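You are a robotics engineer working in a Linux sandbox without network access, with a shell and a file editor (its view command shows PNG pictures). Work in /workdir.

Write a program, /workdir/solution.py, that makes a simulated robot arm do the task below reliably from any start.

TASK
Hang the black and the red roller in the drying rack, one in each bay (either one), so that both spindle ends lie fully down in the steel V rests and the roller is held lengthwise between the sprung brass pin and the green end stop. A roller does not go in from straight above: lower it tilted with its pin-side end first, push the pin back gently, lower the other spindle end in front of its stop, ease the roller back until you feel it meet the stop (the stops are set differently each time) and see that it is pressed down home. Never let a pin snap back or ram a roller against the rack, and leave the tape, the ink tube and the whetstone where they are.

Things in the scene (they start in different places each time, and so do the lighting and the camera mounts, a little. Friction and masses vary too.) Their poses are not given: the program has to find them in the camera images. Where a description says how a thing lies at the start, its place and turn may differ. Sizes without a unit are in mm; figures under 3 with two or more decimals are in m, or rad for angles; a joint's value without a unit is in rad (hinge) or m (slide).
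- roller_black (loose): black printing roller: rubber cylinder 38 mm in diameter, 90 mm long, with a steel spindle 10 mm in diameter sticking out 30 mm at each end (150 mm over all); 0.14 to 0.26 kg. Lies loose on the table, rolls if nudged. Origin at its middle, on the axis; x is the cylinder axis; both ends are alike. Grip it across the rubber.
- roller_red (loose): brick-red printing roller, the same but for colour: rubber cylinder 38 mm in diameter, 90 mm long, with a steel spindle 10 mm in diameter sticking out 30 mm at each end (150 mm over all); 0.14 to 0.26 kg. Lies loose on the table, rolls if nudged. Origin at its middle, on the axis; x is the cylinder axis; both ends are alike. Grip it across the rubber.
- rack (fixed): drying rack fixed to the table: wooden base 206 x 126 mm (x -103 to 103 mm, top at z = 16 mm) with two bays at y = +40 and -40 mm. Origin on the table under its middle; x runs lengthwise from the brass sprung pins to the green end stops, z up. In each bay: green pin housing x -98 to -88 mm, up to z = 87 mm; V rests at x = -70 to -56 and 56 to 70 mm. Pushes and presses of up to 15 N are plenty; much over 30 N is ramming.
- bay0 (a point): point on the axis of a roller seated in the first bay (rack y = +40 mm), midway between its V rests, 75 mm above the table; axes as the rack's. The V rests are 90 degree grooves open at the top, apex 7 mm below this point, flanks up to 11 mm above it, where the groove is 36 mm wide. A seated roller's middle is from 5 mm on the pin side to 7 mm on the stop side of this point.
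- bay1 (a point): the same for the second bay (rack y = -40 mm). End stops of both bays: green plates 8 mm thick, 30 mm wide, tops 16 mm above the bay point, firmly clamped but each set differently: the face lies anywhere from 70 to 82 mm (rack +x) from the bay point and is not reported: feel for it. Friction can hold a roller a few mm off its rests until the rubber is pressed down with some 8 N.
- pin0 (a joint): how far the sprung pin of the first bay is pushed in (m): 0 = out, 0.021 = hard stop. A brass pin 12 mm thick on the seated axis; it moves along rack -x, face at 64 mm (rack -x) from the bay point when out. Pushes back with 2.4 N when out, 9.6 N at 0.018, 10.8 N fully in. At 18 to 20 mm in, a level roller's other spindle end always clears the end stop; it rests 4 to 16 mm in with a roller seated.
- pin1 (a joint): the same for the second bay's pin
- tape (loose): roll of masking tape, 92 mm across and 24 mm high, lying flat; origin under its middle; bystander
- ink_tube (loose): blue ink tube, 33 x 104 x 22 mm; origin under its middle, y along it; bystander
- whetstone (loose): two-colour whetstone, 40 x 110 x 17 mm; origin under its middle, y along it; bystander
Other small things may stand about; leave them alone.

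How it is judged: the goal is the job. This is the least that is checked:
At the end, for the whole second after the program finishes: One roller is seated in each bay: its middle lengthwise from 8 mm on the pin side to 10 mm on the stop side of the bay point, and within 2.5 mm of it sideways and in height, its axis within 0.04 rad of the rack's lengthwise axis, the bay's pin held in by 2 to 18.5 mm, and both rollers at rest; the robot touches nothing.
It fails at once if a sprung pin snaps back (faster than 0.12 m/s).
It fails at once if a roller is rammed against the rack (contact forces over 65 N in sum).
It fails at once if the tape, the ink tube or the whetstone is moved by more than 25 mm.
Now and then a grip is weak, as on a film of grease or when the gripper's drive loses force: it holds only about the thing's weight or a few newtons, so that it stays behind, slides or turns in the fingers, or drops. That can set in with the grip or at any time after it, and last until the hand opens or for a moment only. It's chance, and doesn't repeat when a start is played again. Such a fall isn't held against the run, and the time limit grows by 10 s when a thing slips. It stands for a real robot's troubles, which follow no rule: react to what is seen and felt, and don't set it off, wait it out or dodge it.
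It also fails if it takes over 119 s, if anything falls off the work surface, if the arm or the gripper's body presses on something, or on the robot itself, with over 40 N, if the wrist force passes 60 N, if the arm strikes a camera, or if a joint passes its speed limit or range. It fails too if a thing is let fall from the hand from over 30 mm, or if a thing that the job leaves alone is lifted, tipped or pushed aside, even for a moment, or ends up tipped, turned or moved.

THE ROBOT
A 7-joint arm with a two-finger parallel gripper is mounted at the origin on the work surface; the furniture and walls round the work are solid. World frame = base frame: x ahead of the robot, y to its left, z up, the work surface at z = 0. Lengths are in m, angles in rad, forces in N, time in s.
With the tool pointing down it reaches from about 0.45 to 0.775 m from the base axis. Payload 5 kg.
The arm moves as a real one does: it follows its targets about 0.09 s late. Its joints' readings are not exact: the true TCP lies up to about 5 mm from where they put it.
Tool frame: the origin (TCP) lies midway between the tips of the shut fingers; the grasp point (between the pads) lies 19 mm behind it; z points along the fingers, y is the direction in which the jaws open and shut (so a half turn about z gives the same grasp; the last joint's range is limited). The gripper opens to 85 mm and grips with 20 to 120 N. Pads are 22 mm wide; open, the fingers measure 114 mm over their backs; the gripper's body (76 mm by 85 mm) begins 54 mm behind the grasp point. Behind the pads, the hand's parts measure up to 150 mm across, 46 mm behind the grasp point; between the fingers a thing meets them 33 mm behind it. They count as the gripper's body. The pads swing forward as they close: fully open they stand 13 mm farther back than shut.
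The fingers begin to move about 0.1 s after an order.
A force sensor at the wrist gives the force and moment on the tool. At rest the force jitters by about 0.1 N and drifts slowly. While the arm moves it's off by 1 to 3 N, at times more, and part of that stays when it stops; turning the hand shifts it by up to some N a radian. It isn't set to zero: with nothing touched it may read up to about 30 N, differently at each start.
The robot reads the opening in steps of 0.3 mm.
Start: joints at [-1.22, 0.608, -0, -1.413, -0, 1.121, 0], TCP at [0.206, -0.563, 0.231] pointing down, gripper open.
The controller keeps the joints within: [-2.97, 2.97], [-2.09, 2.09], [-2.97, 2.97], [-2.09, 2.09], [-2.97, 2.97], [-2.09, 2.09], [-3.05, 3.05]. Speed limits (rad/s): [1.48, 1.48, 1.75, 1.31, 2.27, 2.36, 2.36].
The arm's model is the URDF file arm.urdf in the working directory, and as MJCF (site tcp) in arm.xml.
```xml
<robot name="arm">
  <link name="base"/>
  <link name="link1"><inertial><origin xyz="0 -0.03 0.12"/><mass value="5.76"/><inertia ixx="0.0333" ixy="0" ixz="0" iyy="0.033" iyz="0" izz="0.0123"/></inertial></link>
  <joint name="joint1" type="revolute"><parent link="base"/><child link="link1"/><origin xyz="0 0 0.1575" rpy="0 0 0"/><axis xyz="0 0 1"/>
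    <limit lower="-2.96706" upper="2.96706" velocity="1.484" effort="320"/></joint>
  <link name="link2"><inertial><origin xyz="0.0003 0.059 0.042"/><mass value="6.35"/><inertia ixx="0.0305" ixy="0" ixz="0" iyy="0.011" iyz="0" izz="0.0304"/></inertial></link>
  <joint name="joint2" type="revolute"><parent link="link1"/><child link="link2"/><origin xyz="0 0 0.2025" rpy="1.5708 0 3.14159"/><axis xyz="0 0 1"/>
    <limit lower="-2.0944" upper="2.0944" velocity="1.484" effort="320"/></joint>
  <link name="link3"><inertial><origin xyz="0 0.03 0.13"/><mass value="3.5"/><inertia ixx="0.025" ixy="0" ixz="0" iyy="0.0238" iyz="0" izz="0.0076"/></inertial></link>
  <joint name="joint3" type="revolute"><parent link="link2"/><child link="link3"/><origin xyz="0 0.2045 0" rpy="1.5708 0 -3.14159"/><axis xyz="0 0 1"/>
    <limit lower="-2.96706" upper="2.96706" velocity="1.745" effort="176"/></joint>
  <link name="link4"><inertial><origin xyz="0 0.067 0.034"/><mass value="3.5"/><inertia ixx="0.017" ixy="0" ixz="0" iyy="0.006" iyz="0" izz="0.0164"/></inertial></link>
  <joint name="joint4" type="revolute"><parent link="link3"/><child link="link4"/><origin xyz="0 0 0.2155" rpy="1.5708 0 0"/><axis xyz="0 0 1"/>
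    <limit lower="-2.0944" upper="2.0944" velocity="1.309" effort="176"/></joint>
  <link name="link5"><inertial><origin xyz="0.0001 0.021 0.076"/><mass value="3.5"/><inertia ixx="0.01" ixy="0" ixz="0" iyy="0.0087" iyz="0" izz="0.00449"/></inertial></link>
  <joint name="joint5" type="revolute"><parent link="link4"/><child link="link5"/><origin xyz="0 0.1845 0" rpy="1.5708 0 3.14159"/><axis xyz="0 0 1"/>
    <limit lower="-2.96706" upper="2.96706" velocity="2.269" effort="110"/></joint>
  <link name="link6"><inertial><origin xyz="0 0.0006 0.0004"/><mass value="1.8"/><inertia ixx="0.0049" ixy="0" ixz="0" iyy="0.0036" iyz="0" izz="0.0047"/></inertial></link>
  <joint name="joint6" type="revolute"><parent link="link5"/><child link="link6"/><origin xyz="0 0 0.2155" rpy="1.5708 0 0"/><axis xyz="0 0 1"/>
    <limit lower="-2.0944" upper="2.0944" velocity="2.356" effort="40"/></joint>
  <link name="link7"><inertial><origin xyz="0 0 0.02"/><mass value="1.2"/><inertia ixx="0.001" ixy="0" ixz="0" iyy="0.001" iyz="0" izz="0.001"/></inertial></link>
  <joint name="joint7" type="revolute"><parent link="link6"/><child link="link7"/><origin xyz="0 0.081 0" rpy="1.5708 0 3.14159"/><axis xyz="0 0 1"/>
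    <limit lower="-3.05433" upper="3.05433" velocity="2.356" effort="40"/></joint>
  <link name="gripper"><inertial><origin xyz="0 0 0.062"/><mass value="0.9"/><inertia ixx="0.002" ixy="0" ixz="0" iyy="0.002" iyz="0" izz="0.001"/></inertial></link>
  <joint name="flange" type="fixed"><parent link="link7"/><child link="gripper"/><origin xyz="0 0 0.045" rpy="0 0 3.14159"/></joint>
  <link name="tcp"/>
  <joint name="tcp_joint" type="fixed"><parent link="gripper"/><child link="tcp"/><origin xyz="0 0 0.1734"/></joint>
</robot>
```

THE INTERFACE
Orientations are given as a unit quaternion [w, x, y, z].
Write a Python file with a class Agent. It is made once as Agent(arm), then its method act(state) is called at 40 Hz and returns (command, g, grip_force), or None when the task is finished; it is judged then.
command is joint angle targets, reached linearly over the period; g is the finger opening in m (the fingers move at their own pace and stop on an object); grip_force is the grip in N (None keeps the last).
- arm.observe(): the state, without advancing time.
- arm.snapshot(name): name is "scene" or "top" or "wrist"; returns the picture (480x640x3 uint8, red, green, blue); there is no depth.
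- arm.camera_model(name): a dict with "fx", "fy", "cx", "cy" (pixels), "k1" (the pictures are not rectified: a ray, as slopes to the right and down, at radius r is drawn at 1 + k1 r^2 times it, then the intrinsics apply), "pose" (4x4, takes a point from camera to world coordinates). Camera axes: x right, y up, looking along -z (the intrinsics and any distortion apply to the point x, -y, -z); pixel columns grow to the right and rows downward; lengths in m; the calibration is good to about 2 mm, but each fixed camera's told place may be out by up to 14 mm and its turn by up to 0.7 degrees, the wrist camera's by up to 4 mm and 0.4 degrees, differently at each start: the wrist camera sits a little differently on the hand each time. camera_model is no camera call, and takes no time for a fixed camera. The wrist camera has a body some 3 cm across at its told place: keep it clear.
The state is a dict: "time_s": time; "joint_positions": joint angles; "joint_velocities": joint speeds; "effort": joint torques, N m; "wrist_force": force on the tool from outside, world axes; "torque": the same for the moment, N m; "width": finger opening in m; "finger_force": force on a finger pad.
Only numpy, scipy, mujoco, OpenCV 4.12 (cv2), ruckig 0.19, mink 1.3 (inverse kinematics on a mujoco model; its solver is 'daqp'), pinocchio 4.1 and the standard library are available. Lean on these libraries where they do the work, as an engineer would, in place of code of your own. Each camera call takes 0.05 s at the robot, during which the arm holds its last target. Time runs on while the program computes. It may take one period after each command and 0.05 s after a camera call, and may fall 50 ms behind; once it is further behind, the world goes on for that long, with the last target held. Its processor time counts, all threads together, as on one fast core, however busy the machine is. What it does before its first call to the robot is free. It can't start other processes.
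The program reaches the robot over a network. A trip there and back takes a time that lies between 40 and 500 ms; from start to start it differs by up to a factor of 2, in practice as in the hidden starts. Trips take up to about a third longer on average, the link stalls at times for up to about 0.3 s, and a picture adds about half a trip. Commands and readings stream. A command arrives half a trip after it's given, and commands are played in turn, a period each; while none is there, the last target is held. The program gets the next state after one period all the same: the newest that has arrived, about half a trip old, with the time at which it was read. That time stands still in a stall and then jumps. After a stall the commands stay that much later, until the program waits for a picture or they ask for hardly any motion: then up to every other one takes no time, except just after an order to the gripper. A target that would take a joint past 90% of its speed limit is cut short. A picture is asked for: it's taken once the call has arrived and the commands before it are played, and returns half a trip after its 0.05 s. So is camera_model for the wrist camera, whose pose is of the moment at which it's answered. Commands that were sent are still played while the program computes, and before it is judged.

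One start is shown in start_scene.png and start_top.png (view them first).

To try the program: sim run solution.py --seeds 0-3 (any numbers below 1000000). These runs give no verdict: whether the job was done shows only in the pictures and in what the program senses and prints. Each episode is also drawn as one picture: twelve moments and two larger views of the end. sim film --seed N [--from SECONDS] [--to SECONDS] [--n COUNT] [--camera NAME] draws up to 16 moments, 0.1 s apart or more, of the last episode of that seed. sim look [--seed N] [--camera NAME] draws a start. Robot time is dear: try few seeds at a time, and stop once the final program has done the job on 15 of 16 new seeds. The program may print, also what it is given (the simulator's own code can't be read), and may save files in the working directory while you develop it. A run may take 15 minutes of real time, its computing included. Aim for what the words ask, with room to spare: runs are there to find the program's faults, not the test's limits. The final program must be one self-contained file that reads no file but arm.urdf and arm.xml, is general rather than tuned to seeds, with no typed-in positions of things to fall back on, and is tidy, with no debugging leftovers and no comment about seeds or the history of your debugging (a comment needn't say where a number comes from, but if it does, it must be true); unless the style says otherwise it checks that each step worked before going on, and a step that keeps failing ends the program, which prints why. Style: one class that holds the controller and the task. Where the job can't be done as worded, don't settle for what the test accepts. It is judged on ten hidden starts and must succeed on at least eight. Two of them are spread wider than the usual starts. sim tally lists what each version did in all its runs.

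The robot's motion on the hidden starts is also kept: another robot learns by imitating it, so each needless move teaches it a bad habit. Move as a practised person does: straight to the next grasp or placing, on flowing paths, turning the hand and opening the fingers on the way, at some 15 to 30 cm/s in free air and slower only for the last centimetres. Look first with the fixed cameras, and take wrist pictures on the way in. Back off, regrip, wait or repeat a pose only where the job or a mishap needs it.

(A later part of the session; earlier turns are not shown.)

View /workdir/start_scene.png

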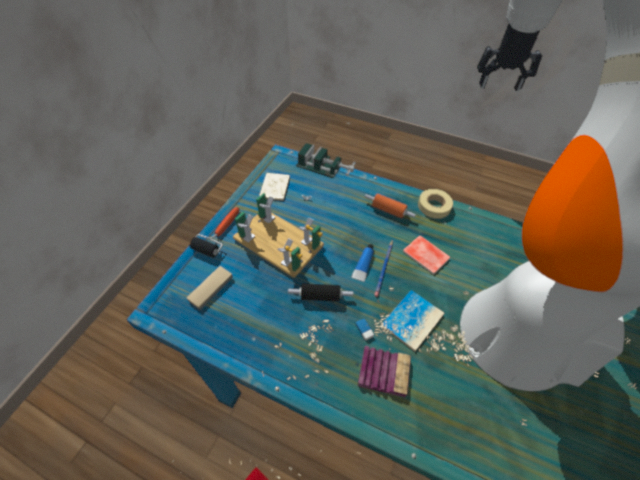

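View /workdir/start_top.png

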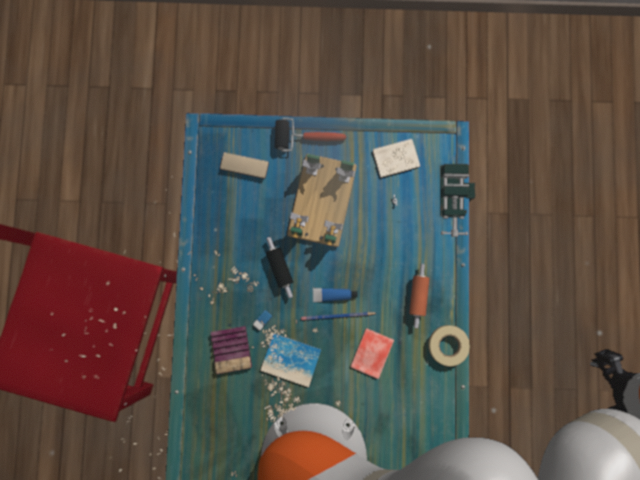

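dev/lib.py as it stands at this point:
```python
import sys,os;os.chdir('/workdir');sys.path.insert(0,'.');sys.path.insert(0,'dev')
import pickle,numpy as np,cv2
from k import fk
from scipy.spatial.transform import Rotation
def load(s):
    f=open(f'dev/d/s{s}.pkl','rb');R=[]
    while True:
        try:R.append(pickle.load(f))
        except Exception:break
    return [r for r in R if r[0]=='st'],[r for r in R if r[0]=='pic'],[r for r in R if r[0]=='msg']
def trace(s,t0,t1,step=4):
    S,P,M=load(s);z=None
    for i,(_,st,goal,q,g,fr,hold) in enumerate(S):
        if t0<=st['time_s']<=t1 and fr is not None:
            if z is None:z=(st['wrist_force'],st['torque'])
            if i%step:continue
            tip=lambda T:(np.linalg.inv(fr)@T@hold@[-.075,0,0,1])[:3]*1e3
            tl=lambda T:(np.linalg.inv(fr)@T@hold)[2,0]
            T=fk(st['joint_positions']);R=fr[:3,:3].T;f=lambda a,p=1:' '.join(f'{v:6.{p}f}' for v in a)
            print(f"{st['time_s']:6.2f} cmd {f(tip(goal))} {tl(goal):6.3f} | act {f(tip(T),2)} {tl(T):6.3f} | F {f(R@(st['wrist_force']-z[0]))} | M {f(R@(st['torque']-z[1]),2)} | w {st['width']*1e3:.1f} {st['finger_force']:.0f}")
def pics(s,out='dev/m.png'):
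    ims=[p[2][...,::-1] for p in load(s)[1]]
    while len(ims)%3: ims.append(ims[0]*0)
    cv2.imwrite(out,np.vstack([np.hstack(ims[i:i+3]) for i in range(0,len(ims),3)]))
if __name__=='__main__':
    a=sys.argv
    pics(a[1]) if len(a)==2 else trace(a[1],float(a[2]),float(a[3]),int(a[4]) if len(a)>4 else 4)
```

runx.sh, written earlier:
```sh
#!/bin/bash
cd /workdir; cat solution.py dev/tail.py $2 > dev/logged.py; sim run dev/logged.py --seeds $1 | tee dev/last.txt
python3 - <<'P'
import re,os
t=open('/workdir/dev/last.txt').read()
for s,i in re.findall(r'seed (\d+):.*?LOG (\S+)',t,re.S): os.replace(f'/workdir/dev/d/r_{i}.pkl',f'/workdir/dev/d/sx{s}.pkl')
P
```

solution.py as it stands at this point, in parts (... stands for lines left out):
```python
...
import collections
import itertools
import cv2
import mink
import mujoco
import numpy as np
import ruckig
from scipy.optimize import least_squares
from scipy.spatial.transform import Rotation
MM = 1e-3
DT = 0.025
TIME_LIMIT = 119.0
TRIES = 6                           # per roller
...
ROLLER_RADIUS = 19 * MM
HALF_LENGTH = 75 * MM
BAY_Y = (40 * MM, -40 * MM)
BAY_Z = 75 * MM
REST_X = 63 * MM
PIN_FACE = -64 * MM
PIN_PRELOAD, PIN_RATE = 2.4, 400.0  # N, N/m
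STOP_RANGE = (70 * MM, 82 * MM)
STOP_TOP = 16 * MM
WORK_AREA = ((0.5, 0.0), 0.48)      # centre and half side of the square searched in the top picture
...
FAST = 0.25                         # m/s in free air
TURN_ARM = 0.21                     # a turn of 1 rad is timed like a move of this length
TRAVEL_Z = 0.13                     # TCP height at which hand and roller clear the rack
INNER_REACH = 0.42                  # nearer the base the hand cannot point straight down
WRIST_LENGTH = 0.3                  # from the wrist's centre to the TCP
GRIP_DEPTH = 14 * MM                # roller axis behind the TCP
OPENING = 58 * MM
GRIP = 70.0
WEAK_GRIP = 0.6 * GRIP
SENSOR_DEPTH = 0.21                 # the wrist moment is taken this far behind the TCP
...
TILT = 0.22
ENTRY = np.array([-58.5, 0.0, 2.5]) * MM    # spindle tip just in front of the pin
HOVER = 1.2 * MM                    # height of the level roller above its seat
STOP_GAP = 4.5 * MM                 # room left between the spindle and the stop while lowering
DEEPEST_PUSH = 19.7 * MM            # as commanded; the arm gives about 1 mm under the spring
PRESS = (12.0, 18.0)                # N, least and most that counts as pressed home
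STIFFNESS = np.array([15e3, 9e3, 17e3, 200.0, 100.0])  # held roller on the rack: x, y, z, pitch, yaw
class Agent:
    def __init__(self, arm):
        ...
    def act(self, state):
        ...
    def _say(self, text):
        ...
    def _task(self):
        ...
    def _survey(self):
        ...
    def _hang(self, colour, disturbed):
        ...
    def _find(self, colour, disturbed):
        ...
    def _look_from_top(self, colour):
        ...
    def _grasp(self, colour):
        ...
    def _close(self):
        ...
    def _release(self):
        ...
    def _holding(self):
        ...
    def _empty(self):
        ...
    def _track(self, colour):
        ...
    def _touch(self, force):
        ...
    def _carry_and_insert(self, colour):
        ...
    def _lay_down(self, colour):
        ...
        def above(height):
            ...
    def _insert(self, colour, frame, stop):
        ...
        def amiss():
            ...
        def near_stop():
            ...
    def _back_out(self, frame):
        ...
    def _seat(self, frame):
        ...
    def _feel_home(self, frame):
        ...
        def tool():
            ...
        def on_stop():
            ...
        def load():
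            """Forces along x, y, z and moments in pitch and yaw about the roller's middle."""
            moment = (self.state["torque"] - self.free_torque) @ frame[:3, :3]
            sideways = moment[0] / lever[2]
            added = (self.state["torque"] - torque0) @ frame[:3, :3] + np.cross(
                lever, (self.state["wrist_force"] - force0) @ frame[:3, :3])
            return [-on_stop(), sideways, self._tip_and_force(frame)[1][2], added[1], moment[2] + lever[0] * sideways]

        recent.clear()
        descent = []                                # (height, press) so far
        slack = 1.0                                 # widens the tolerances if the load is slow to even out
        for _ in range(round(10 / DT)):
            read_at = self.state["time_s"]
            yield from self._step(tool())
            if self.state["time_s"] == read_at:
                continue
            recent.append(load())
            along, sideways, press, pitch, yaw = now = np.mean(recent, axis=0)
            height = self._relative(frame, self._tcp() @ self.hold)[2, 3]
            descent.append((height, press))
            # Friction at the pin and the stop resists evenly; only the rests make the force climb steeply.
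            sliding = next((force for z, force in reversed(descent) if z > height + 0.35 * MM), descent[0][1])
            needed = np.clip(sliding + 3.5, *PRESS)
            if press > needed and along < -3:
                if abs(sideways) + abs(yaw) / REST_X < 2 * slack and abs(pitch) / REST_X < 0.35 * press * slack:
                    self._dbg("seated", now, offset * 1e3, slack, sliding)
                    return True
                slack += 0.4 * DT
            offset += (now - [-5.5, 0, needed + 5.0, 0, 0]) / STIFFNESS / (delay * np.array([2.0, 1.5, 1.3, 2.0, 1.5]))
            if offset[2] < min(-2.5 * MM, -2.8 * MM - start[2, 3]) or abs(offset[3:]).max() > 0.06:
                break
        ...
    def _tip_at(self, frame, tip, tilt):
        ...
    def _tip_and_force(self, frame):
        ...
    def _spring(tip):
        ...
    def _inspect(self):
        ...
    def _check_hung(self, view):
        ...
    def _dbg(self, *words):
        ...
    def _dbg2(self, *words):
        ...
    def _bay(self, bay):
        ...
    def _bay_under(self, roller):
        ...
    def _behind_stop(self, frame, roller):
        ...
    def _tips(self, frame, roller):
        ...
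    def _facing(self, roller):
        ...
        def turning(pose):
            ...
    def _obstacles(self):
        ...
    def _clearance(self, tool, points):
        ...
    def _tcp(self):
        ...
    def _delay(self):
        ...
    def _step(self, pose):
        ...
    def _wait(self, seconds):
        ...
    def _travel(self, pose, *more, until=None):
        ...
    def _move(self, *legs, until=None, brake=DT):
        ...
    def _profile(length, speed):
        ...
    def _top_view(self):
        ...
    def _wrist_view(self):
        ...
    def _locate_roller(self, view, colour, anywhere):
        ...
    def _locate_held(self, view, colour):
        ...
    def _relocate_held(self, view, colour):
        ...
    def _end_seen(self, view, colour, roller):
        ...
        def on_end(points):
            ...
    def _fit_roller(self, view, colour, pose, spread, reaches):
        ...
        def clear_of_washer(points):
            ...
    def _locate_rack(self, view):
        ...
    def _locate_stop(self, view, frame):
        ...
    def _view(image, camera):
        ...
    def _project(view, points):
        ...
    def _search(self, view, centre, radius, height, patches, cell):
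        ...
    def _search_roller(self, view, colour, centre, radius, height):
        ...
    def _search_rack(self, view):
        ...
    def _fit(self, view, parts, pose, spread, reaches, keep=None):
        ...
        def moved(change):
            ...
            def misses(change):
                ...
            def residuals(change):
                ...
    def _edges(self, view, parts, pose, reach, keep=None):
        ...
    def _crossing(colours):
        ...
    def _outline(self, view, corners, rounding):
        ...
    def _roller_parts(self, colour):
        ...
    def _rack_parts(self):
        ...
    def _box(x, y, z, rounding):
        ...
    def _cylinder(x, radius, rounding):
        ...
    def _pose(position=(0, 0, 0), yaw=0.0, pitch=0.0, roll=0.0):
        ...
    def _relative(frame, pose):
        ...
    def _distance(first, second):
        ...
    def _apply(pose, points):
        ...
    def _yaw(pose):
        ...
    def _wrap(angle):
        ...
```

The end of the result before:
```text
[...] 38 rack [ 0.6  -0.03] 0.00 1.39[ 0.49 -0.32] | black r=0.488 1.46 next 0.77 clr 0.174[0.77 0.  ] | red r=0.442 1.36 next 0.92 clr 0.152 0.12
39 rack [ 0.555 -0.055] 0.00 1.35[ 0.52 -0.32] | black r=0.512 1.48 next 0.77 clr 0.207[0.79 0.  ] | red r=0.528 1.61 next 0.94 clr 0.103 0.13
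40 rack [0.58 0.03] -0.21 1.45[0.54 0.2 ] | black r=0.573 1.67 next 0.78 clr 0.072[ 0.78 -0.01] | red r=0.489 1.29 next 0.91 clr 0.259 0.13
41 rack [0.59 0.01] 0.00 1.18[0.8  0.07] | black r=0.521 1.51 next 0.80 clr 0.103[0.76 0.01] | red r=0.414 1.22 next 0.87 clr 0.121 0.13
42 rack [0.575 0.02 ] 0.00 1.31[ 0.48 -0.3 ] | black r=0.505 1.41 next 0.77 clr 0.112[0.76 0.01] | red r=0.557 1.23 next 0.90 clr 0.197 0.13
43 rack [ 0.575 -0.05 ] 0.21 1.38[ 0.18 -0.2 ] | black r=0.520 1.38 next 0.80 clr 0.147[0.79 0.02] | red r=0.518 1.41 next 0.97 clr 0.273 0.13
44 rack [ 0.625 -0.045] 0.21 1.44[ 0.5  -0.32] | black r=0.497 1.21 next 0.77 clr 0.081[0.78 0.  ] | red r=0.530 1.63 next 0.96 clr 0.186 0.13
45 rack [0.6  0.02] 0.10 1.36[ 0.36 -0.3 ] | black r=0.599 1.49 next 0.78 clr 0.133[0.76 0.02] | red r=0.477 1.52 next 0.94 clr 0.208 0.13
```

```bash
cd /workdir && python3 - <<'P'
s=open('solution.py').read()
a="            if offset[2] < min(-2.5 * MM, -2.8 * MM - start[2, 3]) or abs(offset[3:]).max() > 0.06:\n"
assert a in s
s=s.replace(a,"""            too_far = offset[2] < min(-2.5 * MM, -2.8 * MM - start[2, 3]) or abs(offset[3:]).max() > 0.06
            if too_far or self.state["finger_force"] < WEAK_GRIP:
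""")
open('solution.py','w').write(s)
P
cat > dev/x1.py <<'P'

_B2=Agent
class Agent(_B2):
    n=collections.Counter()
    def _survey(s):
        super()._survey()
        v=s._top_view(); cv2.circle(v['red'],s._project(v,s.rollers['red'][:3,3]).astype(int).tolist(),25,0,-1)
        s.rollers['red'],sc=s._search_roller(v,'red',*WORK_AREA,ROLLER_RADIUS); s._say(f'INJECT wrong red {s.rollers["red"][:2,3]} {sc}')
    def _close(s):
        s.n['c']+=1
        if s.n['c']==1:
            s._say('INJECT low hang'); yield from s._move((s._pose([0,0,.007])@s.goal,.05,0))
        return (yield from super()._close())
    def _locate_held(s,v,c):
        ok=super()._locate_held(v,c); s.n['h']+=1
        return ok and s.n['h']>1
    def _locate_stop(s,v,f):
        s.n['s']+=1
        if s.n['s']==2: s._say('INJECT slackened'); s.slackened=True
        return super()._locate_stop(v,f)
P
cat > dev/x2.py <<'P'

_B2=Agent
class Agent(_B2):
    n=collections.Counter()
    def _close(s):
        s.n['c']+=1
        return (yield from super()._close())
    def _step(s,pose):
        if s.n['c']==1 and s.opening==0 and pose[2,3]>0.012 and not s.n['d']:
            s.n['d']=1; s._say('INJECT drop')
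            # slide sideways low over the table and let go while moving
            g=s.goal; yield from s._move((s._pose([0,0,.012])@g,.1,0))
            g=s.goal
            for i in range(24):
                s.opening=0.085 if i>=6 else 0.0
                yield from super()._step(s._pose([0,0,max(i-10,0)*.004])@g@s._pose([0,i*.0012,0]))
            s.opening=0.0; yield from s._wait(1.2); s.n['abort']=1
        if s.n['abort']: return (yield)
        yield from super()._step(pose)
    def _lay_down(s,c):
        s.n['abort']=0
        yield from super()._lay_down(c)
    def _insert(s,c,f,stop):
        s.n['i']+=1
        if s.n['i']==2:
            s._say('INJECT left on the stop'); s.frame=f
            yield from s._move((s._tip_at(f,ENTRY+[.003,0,.035],TILT),FAST,.015),(s._tip_at(f,ENTRY+[-.003,0,0],.17),.06,0))
            s.opening=OPENING; yield from s._wait(.5); s._track(c)
            g=s.goal; yield from s._move((s._pose([0,0,.06])@g,.2,0)); s.opening=0; yield from s._wait(1.2)
            return False
        return (yield from super()._insert(c,f,stop))
P
dev/runx.sh 30 dev/x1.py | cut -c1-170;dev/runx.sh 31 dev/x2.py | cut -c1-170
```

```text
seed 30: ran (59.07 s, 1.27 s of it while the program computed)
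  peaks (forces smoothed over 0.04 s; joint_speed as a share of its limit): {'wrist_N': 49.91, 'joint_speed': 0.76}
  printed:
    LOG 220984103_3286
      0.0 s: INJECT wrong red [ 0.752 -0.008] 0.9061763286590576
      5.4 s: roller black [0.4195 0.1784 0.0159] 99 [0.404 0.176 0.019]
      5.4 s: grasp 0.01 -1.0 [0.01, 0.01, 0.01, 0.01, 0.01, 0.01, 0.01]
      6.4 s: INJECT low hang
     10.1 s: held [-0.9101 -0.1929 -9.3926] [ 0.0035 -0.0007] 102 free [-0.908  -0.1978 -9.3877] [ 0.0038 -0.0023] 101
     10.1 s: the black roller did not stay put in the fingers
     17.7 s: roller black [0.4202 0.1773 0.0179] 87 [0.4195 0.1784 0.0249]
     17.7 s: anywhere [0.4202 0.1773 0.0184] [0.115  0.9934 0.    ] 100.05
     17.7 s: grasp 0.01 -1.0 [0.01, 0.01, 0.01, 0.01, 0.01, 0.01, 0.01]
     22.7 s: held [-1.919  -0.1811 -3.5386] [ 0.0052 -0.0022] 99 free [-1.9102 -0.2282 -3.3975] [ 0.0068 -0.01  ] 99
     22.7 s: rack [534.9543 -39.1031  -3.0111] [-0.     -0.0017  0.0436] 337 was [537.5196 -38.5798   0.    ] 0.034
     22.7 s: stop 71.5901 27 [(71.6, 27), (71.8, 17), (71.9, 15), (79.0, 0), (82.0, 0)]
     27.4 s: surplus 0.4528 1.0227
     30.7 s: seated [-8.3531  0.3476 16.2575 -0.1326  0.0067] [-1.2481 -0.0683 -2.3786 -2.6256  0.0432] 1.0 12.4793
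     30.7 s: the black roller is pressed home in bay 0
     33.5 s: roller red [ 0.7656 -0.0081  0.0181] 23 [ 0.7675 -0.0056  0.019 ]
     33.5 s: the red roller is not where it was expected
     40.7 s: roller red [ 0.4507 -0.1885  0.0188] 95 [ 0.4555 -0.1896  0.019 ]
     40.7 s: anywhere [ 0.4507 -0.1885  0.0189] [ 0.4628 -0.8864  0.    ] 109.25
     41.5 s: roller red [ 0.4504 -0.189   0.0188] 95 [ 0.4507 -0.1885  0.0189]
     41.5 s: anywhere [ 0.4504 -0.189   0.0189] [ 0.463  -0.8864  0.    ] 109.25
     41.5 s: grasp 0.01 -1.0 [0.01, 0.01, 0.01, 0.01, 0.01, 0.01, 0.01]
     46.2 s: held [-1.812   0.0365 -3.8952] [0.0056 0.0015] 91 free [-1.8446  0.1054 -4.0522] [0.0031 0.0129] 91
     46.2 s: rack [532.8658 -38.8242  -3.3654] [0.0021 0.0008 0.0407] 173 was [534.9543 -39.1031  -3.0111] 0.0436
     46.2 s: INJECT slackened
     46.2 s: stop 80.8585 27 [(70.0, 0), (73.0, 0), (75.1, 6), (80.9, 26), (80.9, 27)]
     47.6 s: the roller feels wrong on its way in
     48.9 s: refit [([-0.0, -0.0004, 0.0018], 83), ([-0.0, -0.0004, 0.0016], 83), ([-0.0, -0.0004, 0.0022], 83)]
     52.6 s: surplus 0.8925 1.2212
     55.8 s: seated [-8.4802  0.5271 13.1604 -0.1924 -0.0074] [ 0.7182 -0.0748 -2.0959 -1.3862 -0.1479] 1.0 9.5032
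     55.8 s: the red roller is pressed home in bay 1
     57.5 s: rack [533.6433 -39.251   -3.2843] [-0.0002 -0.0024  0.0379] 200 was [532.8658 -38.8242  -3.3654] 0.0407
     57.5 s: check black [-3.2192  0.374  -0.7212] [ 0.0118 -0.0359] 82 -0.7957 0.1638
     57.5 s: check red [ 6.3592 -0.0644  1.2281] [-0.0031 -0.0232] 89 1.2179 -0.1706
     57.5 s: both rollers are seated
seed 30 drawn, picture: /workdir/pics/film_38_30.png
1 run
seed 31: ran (63.05 s, 1.98 s of it while the program computed)
  peaks (forces smoothed over 0.04 s; joint_speed as a share of its limit): {'wrist_N': 30.0, 'joint_speed': 0.46}
  printed:
    LOG 221054572_3310
      3.5 s: roller black [ 0.474  -0.1964  0.0187] 113 [ 0.496 -0.188  0.019]
      3.5 s: grasp 0.01 -1.0 [0.01, 0.01, 0.01, 0.01, 0.01, 0.01, 0.01]
      5.4 s: INJECT drop
      8.0 s: the black roller did not stay put in the fingers
      9.7 s: roller black [ 0.4563 -0.1891  0.0195] 98 [ 0.474  -0.1965  0.0191]
      9.7 s: anywhere [ 0.4563 -0.1891  0.0193] [0.4836 0.8753 0.    ] 112.7
     10.5 s: roller black [ 0.4561 -0.1892  0.0191] 97 [ 0.4563 -0.1891  0.0193]
     10.5 s: anywhere [ 0.4561 -0.1892  0.0191] [0.4833 0.8755 0.    ] 111.55
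     10.5 s: grasp 0.01 -1.0 [0.01, 0.01, 0.01, 0.01, 0.01, 0.01, 0.01]
     15.9 s: held [-1.1434 -2.9043 -1.4276] [-0.0041  0.0009] 70 free [-1.1357 -2.8646 -1.5112] [-0.0054  0.0067] 75
     15.9 s: rack [535.6522 -29.2668  -3.0193] [-0.0085  0.0057 -0.0131] 281 was [528.4183 -26.4302   0.    ] -0.0104
     15.9 s: stop 76.9137 23 [(70.0, 0), (74.6, 7), (76.9, 23), (76.9, 23), (82.0, 0)]
     20.1 s: the roller feels wrong on its way in
     20.9 s: refit [([0.0, -0.0001, -0.0099], 73), ([0.0, -0.0001, -0.01], 73), ([0.0, -0.0, -0.0093], 74)]
     21.6 s: surplus 0.283 1.8932
     22.5 s: seated [-15.3625   2.0394  18.5324  -0.0048  -0.0286] [-0.6632  0.732   0.0844  0.0888 -1.2794] 1.3 12.7112
     22.5 s: the black roller is pressed home in bay 1
     25.3 s: roller red [0.4469 0.258  0.0198] 109 [0.438  0.2596 0.019 ]
     25.3 s: grasp 0.01 -1.0 [0.01, 0.01, 0.01, 0.01, 0.01, 0.01, 0.01]
     29.0 s: held [-0.3807  0.0155 -2.6283] [-0.0025  0.0007] 87 free [-0.3751  0.0293 -2.6682] [-0.0031  0.0044] 87
     29.0 s: rack [536.5374 -29.7794  -0.4345] [-0.0102  0.0038 -0.0178] 288 was [535.6522 -29.2668  -3.0193] -0.0131
     29.0 s: stop 81.8603 23 [(70.0, 0), (73.0, 0), (75.5, 5), (81.9, 23), (81.9, 23)]
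     29.0 s: INJECT left on the stop
     33.0 s: the red roller did not stay put in the fingers
     34.3 s: roller red [0.5184 0.0113 0.0169] 29 [0.5375 0.011  0.0742]
     34.3 s: anywhere [0.5487 0.0109 0.0855] [ 0.9894 -0.0164  0.1442] 78
     34.9 s: roller red [0.5203 0.0113 0.0178] 29 [0.5487 0.0109 0.0855]
     34.9 s: anywhere [0.5492 0.0109 0.0852] [ 0.9892 -0.0173  0.1455] 81
     34.9 s: grasp 0.01 -0.9894 [0.01, 0.01, 0.01, 0.01, 0.01, 0.01, 0.01]
     40.6 s: held [0.4636 0.1405 0.0008] [0.0003 0.006 ] 88 free [ 0.4122  0.3748 -0.6711] [-0.0081  0.0444] 88
     40.6 s: the red roller did not stay put in the fingers
     49.3 s: roller red [0.448  0.2559 0.0199] 95 [0.4469 0.258  0.0203]
     49.3 s: anywhere [0.448  0.2559 0.0194] [0.9972 0.0746 0.    ] 109.25
     49.3 s: grasp 0.01 -1.0 [0.01, 0.01, 0.01, 0.01, 0.01, 0.01, 0.01]
     53.6 s: held [-0.2507  0.035  -2.7697] [-0.0021  0.0006] 86 free [-0.2621  0.0854 -2.9358] [-0.0028  0.003 ] 87
     53.6 s: rack [536.449  -29.7076  -0.4285] [-0.0106  0.0039 -0.0178] 275 was [536.5374 -29.7794  -0.4345] -0.0179
     53.6 s: stop 81.8907 25 [(70.0, 0), (73.0, 0), (75.8, 5), (81.9, 25), (81.9, 23)]
     57.8 s: surplus 0.6581 1.461
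     59.9 s: seated [-8.6322  0.2127 12.3796 -0.0882  0.0038] [ 0.8289 -0.113  -1.5571 -0.8156  0.4118] 1.0 7.9594
     59.9 s: the red roller is pressed home in bay 0
     61.6 s: rack [536.1356 -29.9914  -1.389 ] [-0.0094  0.0031 -0.0176] 180 was [536.449  -29.7076  -0.4285] -0.0179
     61.6 s: check black [ 2.2864 -0.4077 -2.3688] [-0.0014 -0.0303] 70 -2.398 -0.1649
     61.6 s: check red [ 7.2043 -1.1722  1.8137] [ 0.0017 -0.0049] 87 2.0536 -0.6682
     61.6 s: both rollers are seated
seed 31 drawn, picture: /workdir/pics/film_39_31.png
1 run
```

```bash
cd /workdir && python3 - <<'P'
import sys;sys.path.insert(0,'dev')
from lib import *
S,P,M=load('x30')
F=np.array([r[1]['wrist_force'] for r in S]);t=np.array([r[1]['time_s'] for r in S]);d=np.linalg.norm(F-np.median(F,0),axis=1)
print(t[d>25],d[d>25].round())
V=np.array([r[1]['joint_velocities'] for r in S])/[1.48,1.48,1.75,1.31,2.27,2.36,2.36];i=abs(V).max(1).argmax();print(t[i],V[i])
i=d.argmax()
for r in S[i-50:i+30:3]:
    st=r[1];T=fk(st['joint_positions']);print(f"{st['time_s']:.2f}",(r[2][:3,3]*1e3).round(1),(T[:3,3]*1e3).round(1),st['wrist_force'].round(1),st['torque'].round(2),round(st['width']*1e3,1),round(st['finger_force']))
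P
python3 dev/lib.py x31 17.6 22.6 4
```

```text
[ 7.3833 16.1667 16.1917 16.2417 16.2583 16.2833 16.3083 16.3333 16.3583 16.3833 16.4083 43.6667] [34. 26. 29. 36. 38. 42. 45. 48. 51. 52. 52. 26.]
32.9833 [-0.0101  0.3423 -0.      0.76   -0.0014  0.2096 -0.4921]
15.15 [419.5 178.4  12.1] [419.5 178.4  13.2] [ 2.7 -8.6  9.7] [ 0.04 -0.44 -0.31] 35.7 70
15.22 [419.5 178.4  11.9] [419.5 178.4  13. ] [ 2.7 -8.6  9.7] [ 0.04 -0.43 -0.3 ] 35.7 70
15.31 [419.5 178.4  11.7] [419.5 178.4  12.8] [ 2.5 -8.7  9.5] [ 0.04 -0.42 -0.32] 35.7 70
15.38 [419.5 178.4  11.5] [419.5 178.4  12.6] [ 2.7 -8.8  9.4] [ 0.04 -0.43 -0.32] 35.7 70
15.43 [419.5 178.4  11.3] [419.5 178.4  12.4] [ 2.7 -8.9  9.4] [ 0.04 -0.42 -0.32] 35.7 70
15.53 [419.5 178.4  11.1] [419.5 178.4  12.2] [ 2.3 -8.8  9.4] [ 0.05 -0.43 -0.31] 35.7 70
15.61 [419.5 178.4  10.9] [419.5 178.4  12. ] [ 2.5 -8.9  9.5] [ 0.04 -0.43 -0.32] 35.7 70
15.69 [419.5 178.4  10.7] [419.5 178.4  11.7] [ 2.4 -8.5  9.8] [ 0.04 -0.43 -0.31] 35.7 70
15.74 [419.5 178.4  10.5] [419.5 178.4  11.6] [ 2.5 -8.6  9.5] [ 0.03 -0.43 -0.31] 35.7 70
15.84 [419.5 178.4  10.3] [419.4 178.4  11.3] [ 2.6 -8.4  9.5] [ 0.03 -0.43 -0.32] 35.7 70
15.91 [419.5 178.4  10. ] [419.5 178.4  11.1] [ 2.7 -8.9  9.6] [ 0.03 -0.43 -0.31] 35.7 70
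15.97 [419.5 178.4   9.8] [419.5 178.4  11. ] [ 2.5 -8.7  9.4] [ 0.04 -0.43 -0.31] 35.7 70
16.05 [419.5 178.4   9.8] [419.5 178.4  10.8] [ 0.7 -9.6 21.8] [-0.15  0.03 -0.31] 35.7 71
16.12 [419.5 178.4   9.8] [419.5 178.4  10.7] [ -1.3 -10.4  31.6] [-0.31  0.45 -0.31] 35.7 72
16.19 [419.5 178.4   9.9] [419.5 178.4  10.7] [ -2.7 -11.3  40.2] [-0.46  0.81 -0.3 ] 35.7 73
16.28 [419.5 178.4  10.8] [419.5 178.4  10.6] [ -5.1 -12.1  52.3] [-0.67  1.32 -0.3 ] 35.7 74
16.36 [419.5 178.4  14.9] [419.6 178.4  10.5] [ -6.8 -13.   61.2] [-0.82  1.7  -0.31] 35.7 75
16.43 [419.5 178.4  23.8] [419.6 178.4  10.4] [ -1.2 -10.   23. ] [-0.24  0.3  -0.3 ] 37.1 23
16.51 [419.5 178.4  37.4] [419.6 178.4   9.9] [ 2.3 -8.9 12. ] [ 0.05 -0.43 -0.32] 49.0 0
16.55 [419.5 178.4  54.7] [419.6 178.4   9.9] [ 2.4 -8.8 12.1] [ 0.04 -0.42 -0.32] 55.1 0
16.67 [419.6 179.   74.7] [419.5 178.4  10.6] [ 3.2 -8.6 10.7] [ 0.04 -0.43 -0.32] 58.1 0
16.73 [419.8 181.   98. ] [419.4 178.3  13.2] [ 2.8 -9.  10.2] [ 0.04 -0.45 -0.31] 58.1 0
16.81 [420.2 184.1 122.7] [419.3 178.3  20.1] [ 2.6 -9.  10.9] [ 0.04 -0.42 -0.31] 58.1 0
16.89 [420.6 187.6 144.3] [419.4 178.3  33.2] [ 1.2 -8.5 11.3] [ 0.04 -0.44 -0.32] 58.1 0
16.95 [420.9 190.7 160. ] [419.4 178.4  45.3] [ 3.1 -8.2  9.7] [ 0.03 -0.41 -0.3 ] 58.1 0
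17.04 [421.2 192.6 167.9] [419.6 178.9  68.2] [ 2.4 -8.4  8.4] [ 0.01 -0.43 -0.33] 58.1 0
17.12 [421.2 193.2 169.9] [419.8 180.4  90.4] [  2.6 -10.8   8.6] [ 0.01 -0.42 -0.33] 58.1 0
 17.67 cmd  -63.6    0.0    2.5  0.218 | act -58.58   0.01   2.53  0.218 | F    0.3    0.1    0.3 | M   0.04  -0.03  -0.01 | w 36.0 70
 17.77 cmd  -65.8    0.0    2.5  0.218 | act -59.03   0.06   2.53  0.218 | F    1.7    1.2    0.3 | M   0.20  -0.23  -0.04 | w 36.0 70
 17.86 cmd  -68.0    0.0    2.5  0.218 | act -60.53   0.08   2.49  0.218 | F    1.1    1.5    0.0 | M   0.23  -0.22  -0.04 | w 36.0 70
 17.96 cmd  -70.2    0.0    2.5  0.218 | act -62.60   0.07   2.51  0.218 | F   -0.0    1.5   -0.1 | M   0.23  -0.25  -0.04 | w 36.0 70
 18.05 cmd  -72.4    0.0    2.5  0.218 | act -64.26   0.07   2.60  0.219 | F    4.2    2.1    0.9 | M   0.29  -0.90  -0.06 | w 36.0 70
 18.17 cmd  -74.5    0.0    2.5  0.218 | act -66.74   0.08   2.61  0.219 | F    5.0    2.4    0.3 | M   0.32  -1.10  -0.06 | w 36.0 70
 18.26 cmd  -76.3    0.0    2.5  0.218 | act -68.66   0.07   2.64  0.220 | F    6.0    3.1    0.1 | M   0.35  -1.25  -0.07 | w 36.0 70
 18.37 cmd  -76.9    0.0    2.5  0.218 | act -70.95   0.09   2.67  0.220 | F    5.6    2.4    0.5 | M   0.29  -1.27  -0.06 | w 36.0 70
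 18.47 cmd  -76.9    0.0    2.5  0.218 | act -73.05   0.05   2.66  0.220 | F    6.4    2.3    0.1 | M   0.25  -1.34  -0.06 | w 36.0 70
 18.57 cmd  -76.9    0.0    2.5  0.213 | act -74.87   0.04   2.68  0.220 | F    7.2    2.1    0.2 | M   0.28  -1.46  -0.06 | w 36.0 70
 18.67 cmd  -77.1    0.0    2.4  0.199 | act -75.86   0.03   2.69  0.220 | F    7.2    2.2    0.6 | M   0.29  -1.54  -0.06 | w 36.0 70
 18.77 cmd  -77.3    0.0    2.3  0.180 | act -76.11   0.04   2.68  0.220 | F    7.3    2.0    0.7 | M   0.27  -1.56  -0.06 | w 36.0 70
 18.87 cmd  -77.4    0.0    2.2  0.161 | act -76.18   0.09   2.66  0.217 | F    7.2    2.1    0.9 | M   0.32  -1.58  -0.08 | w 36.0 70
 18.97 cmd  -77.6    0.0    2.1  0.143 | act -76.30   0.06   2.62  0.206 | F    7.0    2.2    0.9 | M   0.29  -1.58  -0.07 | w 36.0 70
 19.07 cmd  -77.6    0.0    2.0  0.124 | act -76.42   0.04   2.50  0.190 | F    7.7    0.5    0.1 | M   0.22  -1.62  -0.05 | w 36.0 70
 19.17 cmd  -77.7    0.0    1.8  0.105 | act -76.56   0.05   2.38  0.171 | F    6.8    0.4    0.4 | M   0.17  -1.64  -0.04 | w 36.0 70
 19.27 cmd  -77.8    0.0    1.7  0.086 | act -76.70   0.04   2.26  0.152 | F    7.6    0.0    0.1 | M   0.12  -1.67  -0.05 | w 36.0 70
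 19.37 cmd  -77.8    0.0    1.6  0.067 | act -76.80   0.02   2.14  0.134 | F    7.5    0.3    0.4 | M   0.09  -1.69  -0.04 | w 36.0 70
 19.46 cmd  -77.8    0.0    1.5  0.048 | act -76.89   0.01   2.03  0.116 | F    7.2    0.9    0.3 | M   0.05  -1.71  -0.03 | w 36.0 70
 19.56 cmd  -77.7    0.0    1.4  0.030 | act -76.93  -0.02   1.92  0.098 | F    7.9    0.8    1.1 | M   0.02  -1.73  -0.03 | w 36.0 70
 19.67 cmd  -77.6    0.0    1.3  0.012 | act -76.97  -0.01   1.79  0.077 | F    8.2    1.1    0.4 | M  -0.01  -1.71  -0.02 | w 36.0 70
 19.74 cmd  -77.6    0.0    1.2  0.002 | act -76.99  -0.01   1.68  0.063 | F    7.6    0.2    0.9 | M  -0.01  -1.73  -0.01 | w 36.0 70
 19.86 cmd  -77.4    0.0    1.2  0.000 | act -76.93  -0.00   1.57  0.041 | F    8.1    0.8    1.3 | M   0.02  -1.72  -0.00 | w 36.0 70
 19.97 cmd  -76.4    0.0    1.2  0.000 | act -76.86   0.01   1.45  0.021 | F    7.4    1.4    2.5 | M   0.10  -1.63  -0.02 | w 36.0 70
 20.06 cmd  -75.0    0.0    1.2  0.000 | act -76.79   0.07   1.44  0.008 | F    4.7    3.4   15.6 | M   0.43  -0.99   0.07 | w 36.0 72
 20.15 cmd  -74.4    0.0    1.2  0.000 | act -76.73   0.13   1.64  0.003 | F    1.4    3.3   22.3 | M   0.56  -0.39   0.14 | w 36.0 72
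 20.26 cmd  -75.5    0.1    1.4  0.002 | act -76.50   0.23   1.72  0.001 | F   -5.8    4.7   25.4 | M   0.78   0.96   0.16 | w 36.0 73
 20.37 cmd  -76.7    0.1    1.6  0.003 | act -76.01   0.33   1.73 -0.002 | F  -13.7    6.8   27.2 | M   1.26   2.51  -0.07 | w 36.0 73
 20.44 cmd  -76.7    0.1    1.6  0.004 | act -75.31   0.45   1.67 -0.002 | F  -13.2    7.5   25.8 | M   1.35   2.50  -0.20 | w 36.0 73
 21.06 cmd  -76.7    0.2    2.2 -0.006 | act -75.75   0.41   2.35 -0.003 | F    9.9    4.2    0.5 | M   0.70  -2.31  -0.21 | w 36.0 70
 21.18 cmd  -76.2    0.2    2.1 -0.005 | act -75.74   0.43   2.37 -0.003 | F   10.1    4.2    0.5 | M   0.69  -2.30  -0.20 | w 36.0 70
 21.23 cmd  -75.1    0.1    1.7 -0.003 | act -75.71   0.43   2.38 -0.003 | F    9.9    4.1    0.5 | M   0.69  -2.30  -0.20 | w 36.0 70
 21.37 cmd  -74.0    0.0    1.4 -0.001 | act -75.72   0.43   2.36 -0.003 | F    9.6    4.3    0.6 | M   0.70  -2.21  -0.20 | w 36.0 70
 21.47 cmd  -73.5    0.0    1.2 -0.000 | act -75.66   0.42   2.31 -0.003 | F    8.6    4.3    0.7 | M   0.70  -2.01  -0.21 | w 36.0 70
 21.56 cmd  -73.5    0.0    1.2  0.000 | act -75.55   0.40   2.18 -0.003 | F    4.9    4.2    1.3 | M   0.73  -1.27  -0.22 | w 36.0 70
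 21.68 cmd  -73.4    0.0    1.2  0.000 | act -75.02   0.43   1.89 -0.003 | F   -4.5    6.4   12.9 | M   1.11   0.69  -0.12 | w 36.0 71
 21.77 cmd  -73.5    0.1    1.1  0.000 | act -74.47   0.44   1.71 -0.002 | F  -10.7    7.4   21.3 | M   1.32   1.94  -0.13 | w 36.0 72
 21.87 cmd  -73.6    0.3    1.1 -0.000 | act -74.13   0.45   1.62 -0.002 | F  -12.6    7.7   24.2 | M   1.41   2.40  -0.16 | w 36.0 72
 21.96 cmd  -73.7    0.4    1.2 -0.000 | act -74.09   0.46   1.63 -0.002 | F  -13.9    7.2   25.4 | M   1.35   2.61  -0.15 | w 36.0 72
 22.07 cmd  -73.8    0.5    1.2 -0.000 | act -74.12   0.56   1.58 -0.002 | F  -13.6    6.8   26.3 | M   1.25   2.57  -0.10 | w 36.0 73
 22.17 cmd  -73.9    0.6    1.3 -0.000 | act -74.11   0.58   1.59 -0.002 | F  -12.9    6.1   25.4 | M   1.08   2.41  -0.06 | w 36.0 73
 22.27 cmd  -74.0    0.7    1.3 -0.000 | act -74.15   0.65   1.59 -0.002 | F  -11.5    4.6   23.2 | M   0.79   2.11  -0.03 | w 36.0 73
 22.37 cmd  -74.1    0.8    1.3 -0.000 | act -74.14   0.68   1.60 -0.001 | F  -10.3    3.8   21.5 | M   0.60   1.88  -0.02 | w 36.0 72
 22.48 cmd  -74.1    0.8    1.3 -0.000 | act -74.18   0.73   1.61 -0.001 | F   -8.8    2.6   19.0 | M   0.38   1.57  -0.01 | w 36.0 72
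 22.57 cmd  -74.1    0.8    1.3 -0.000 | act -74.21   0.76   1.61 -0.001 | F   -7.6    1.9   17.2 | M   0.21   1.32  -0.01 | w 36.0 72
```

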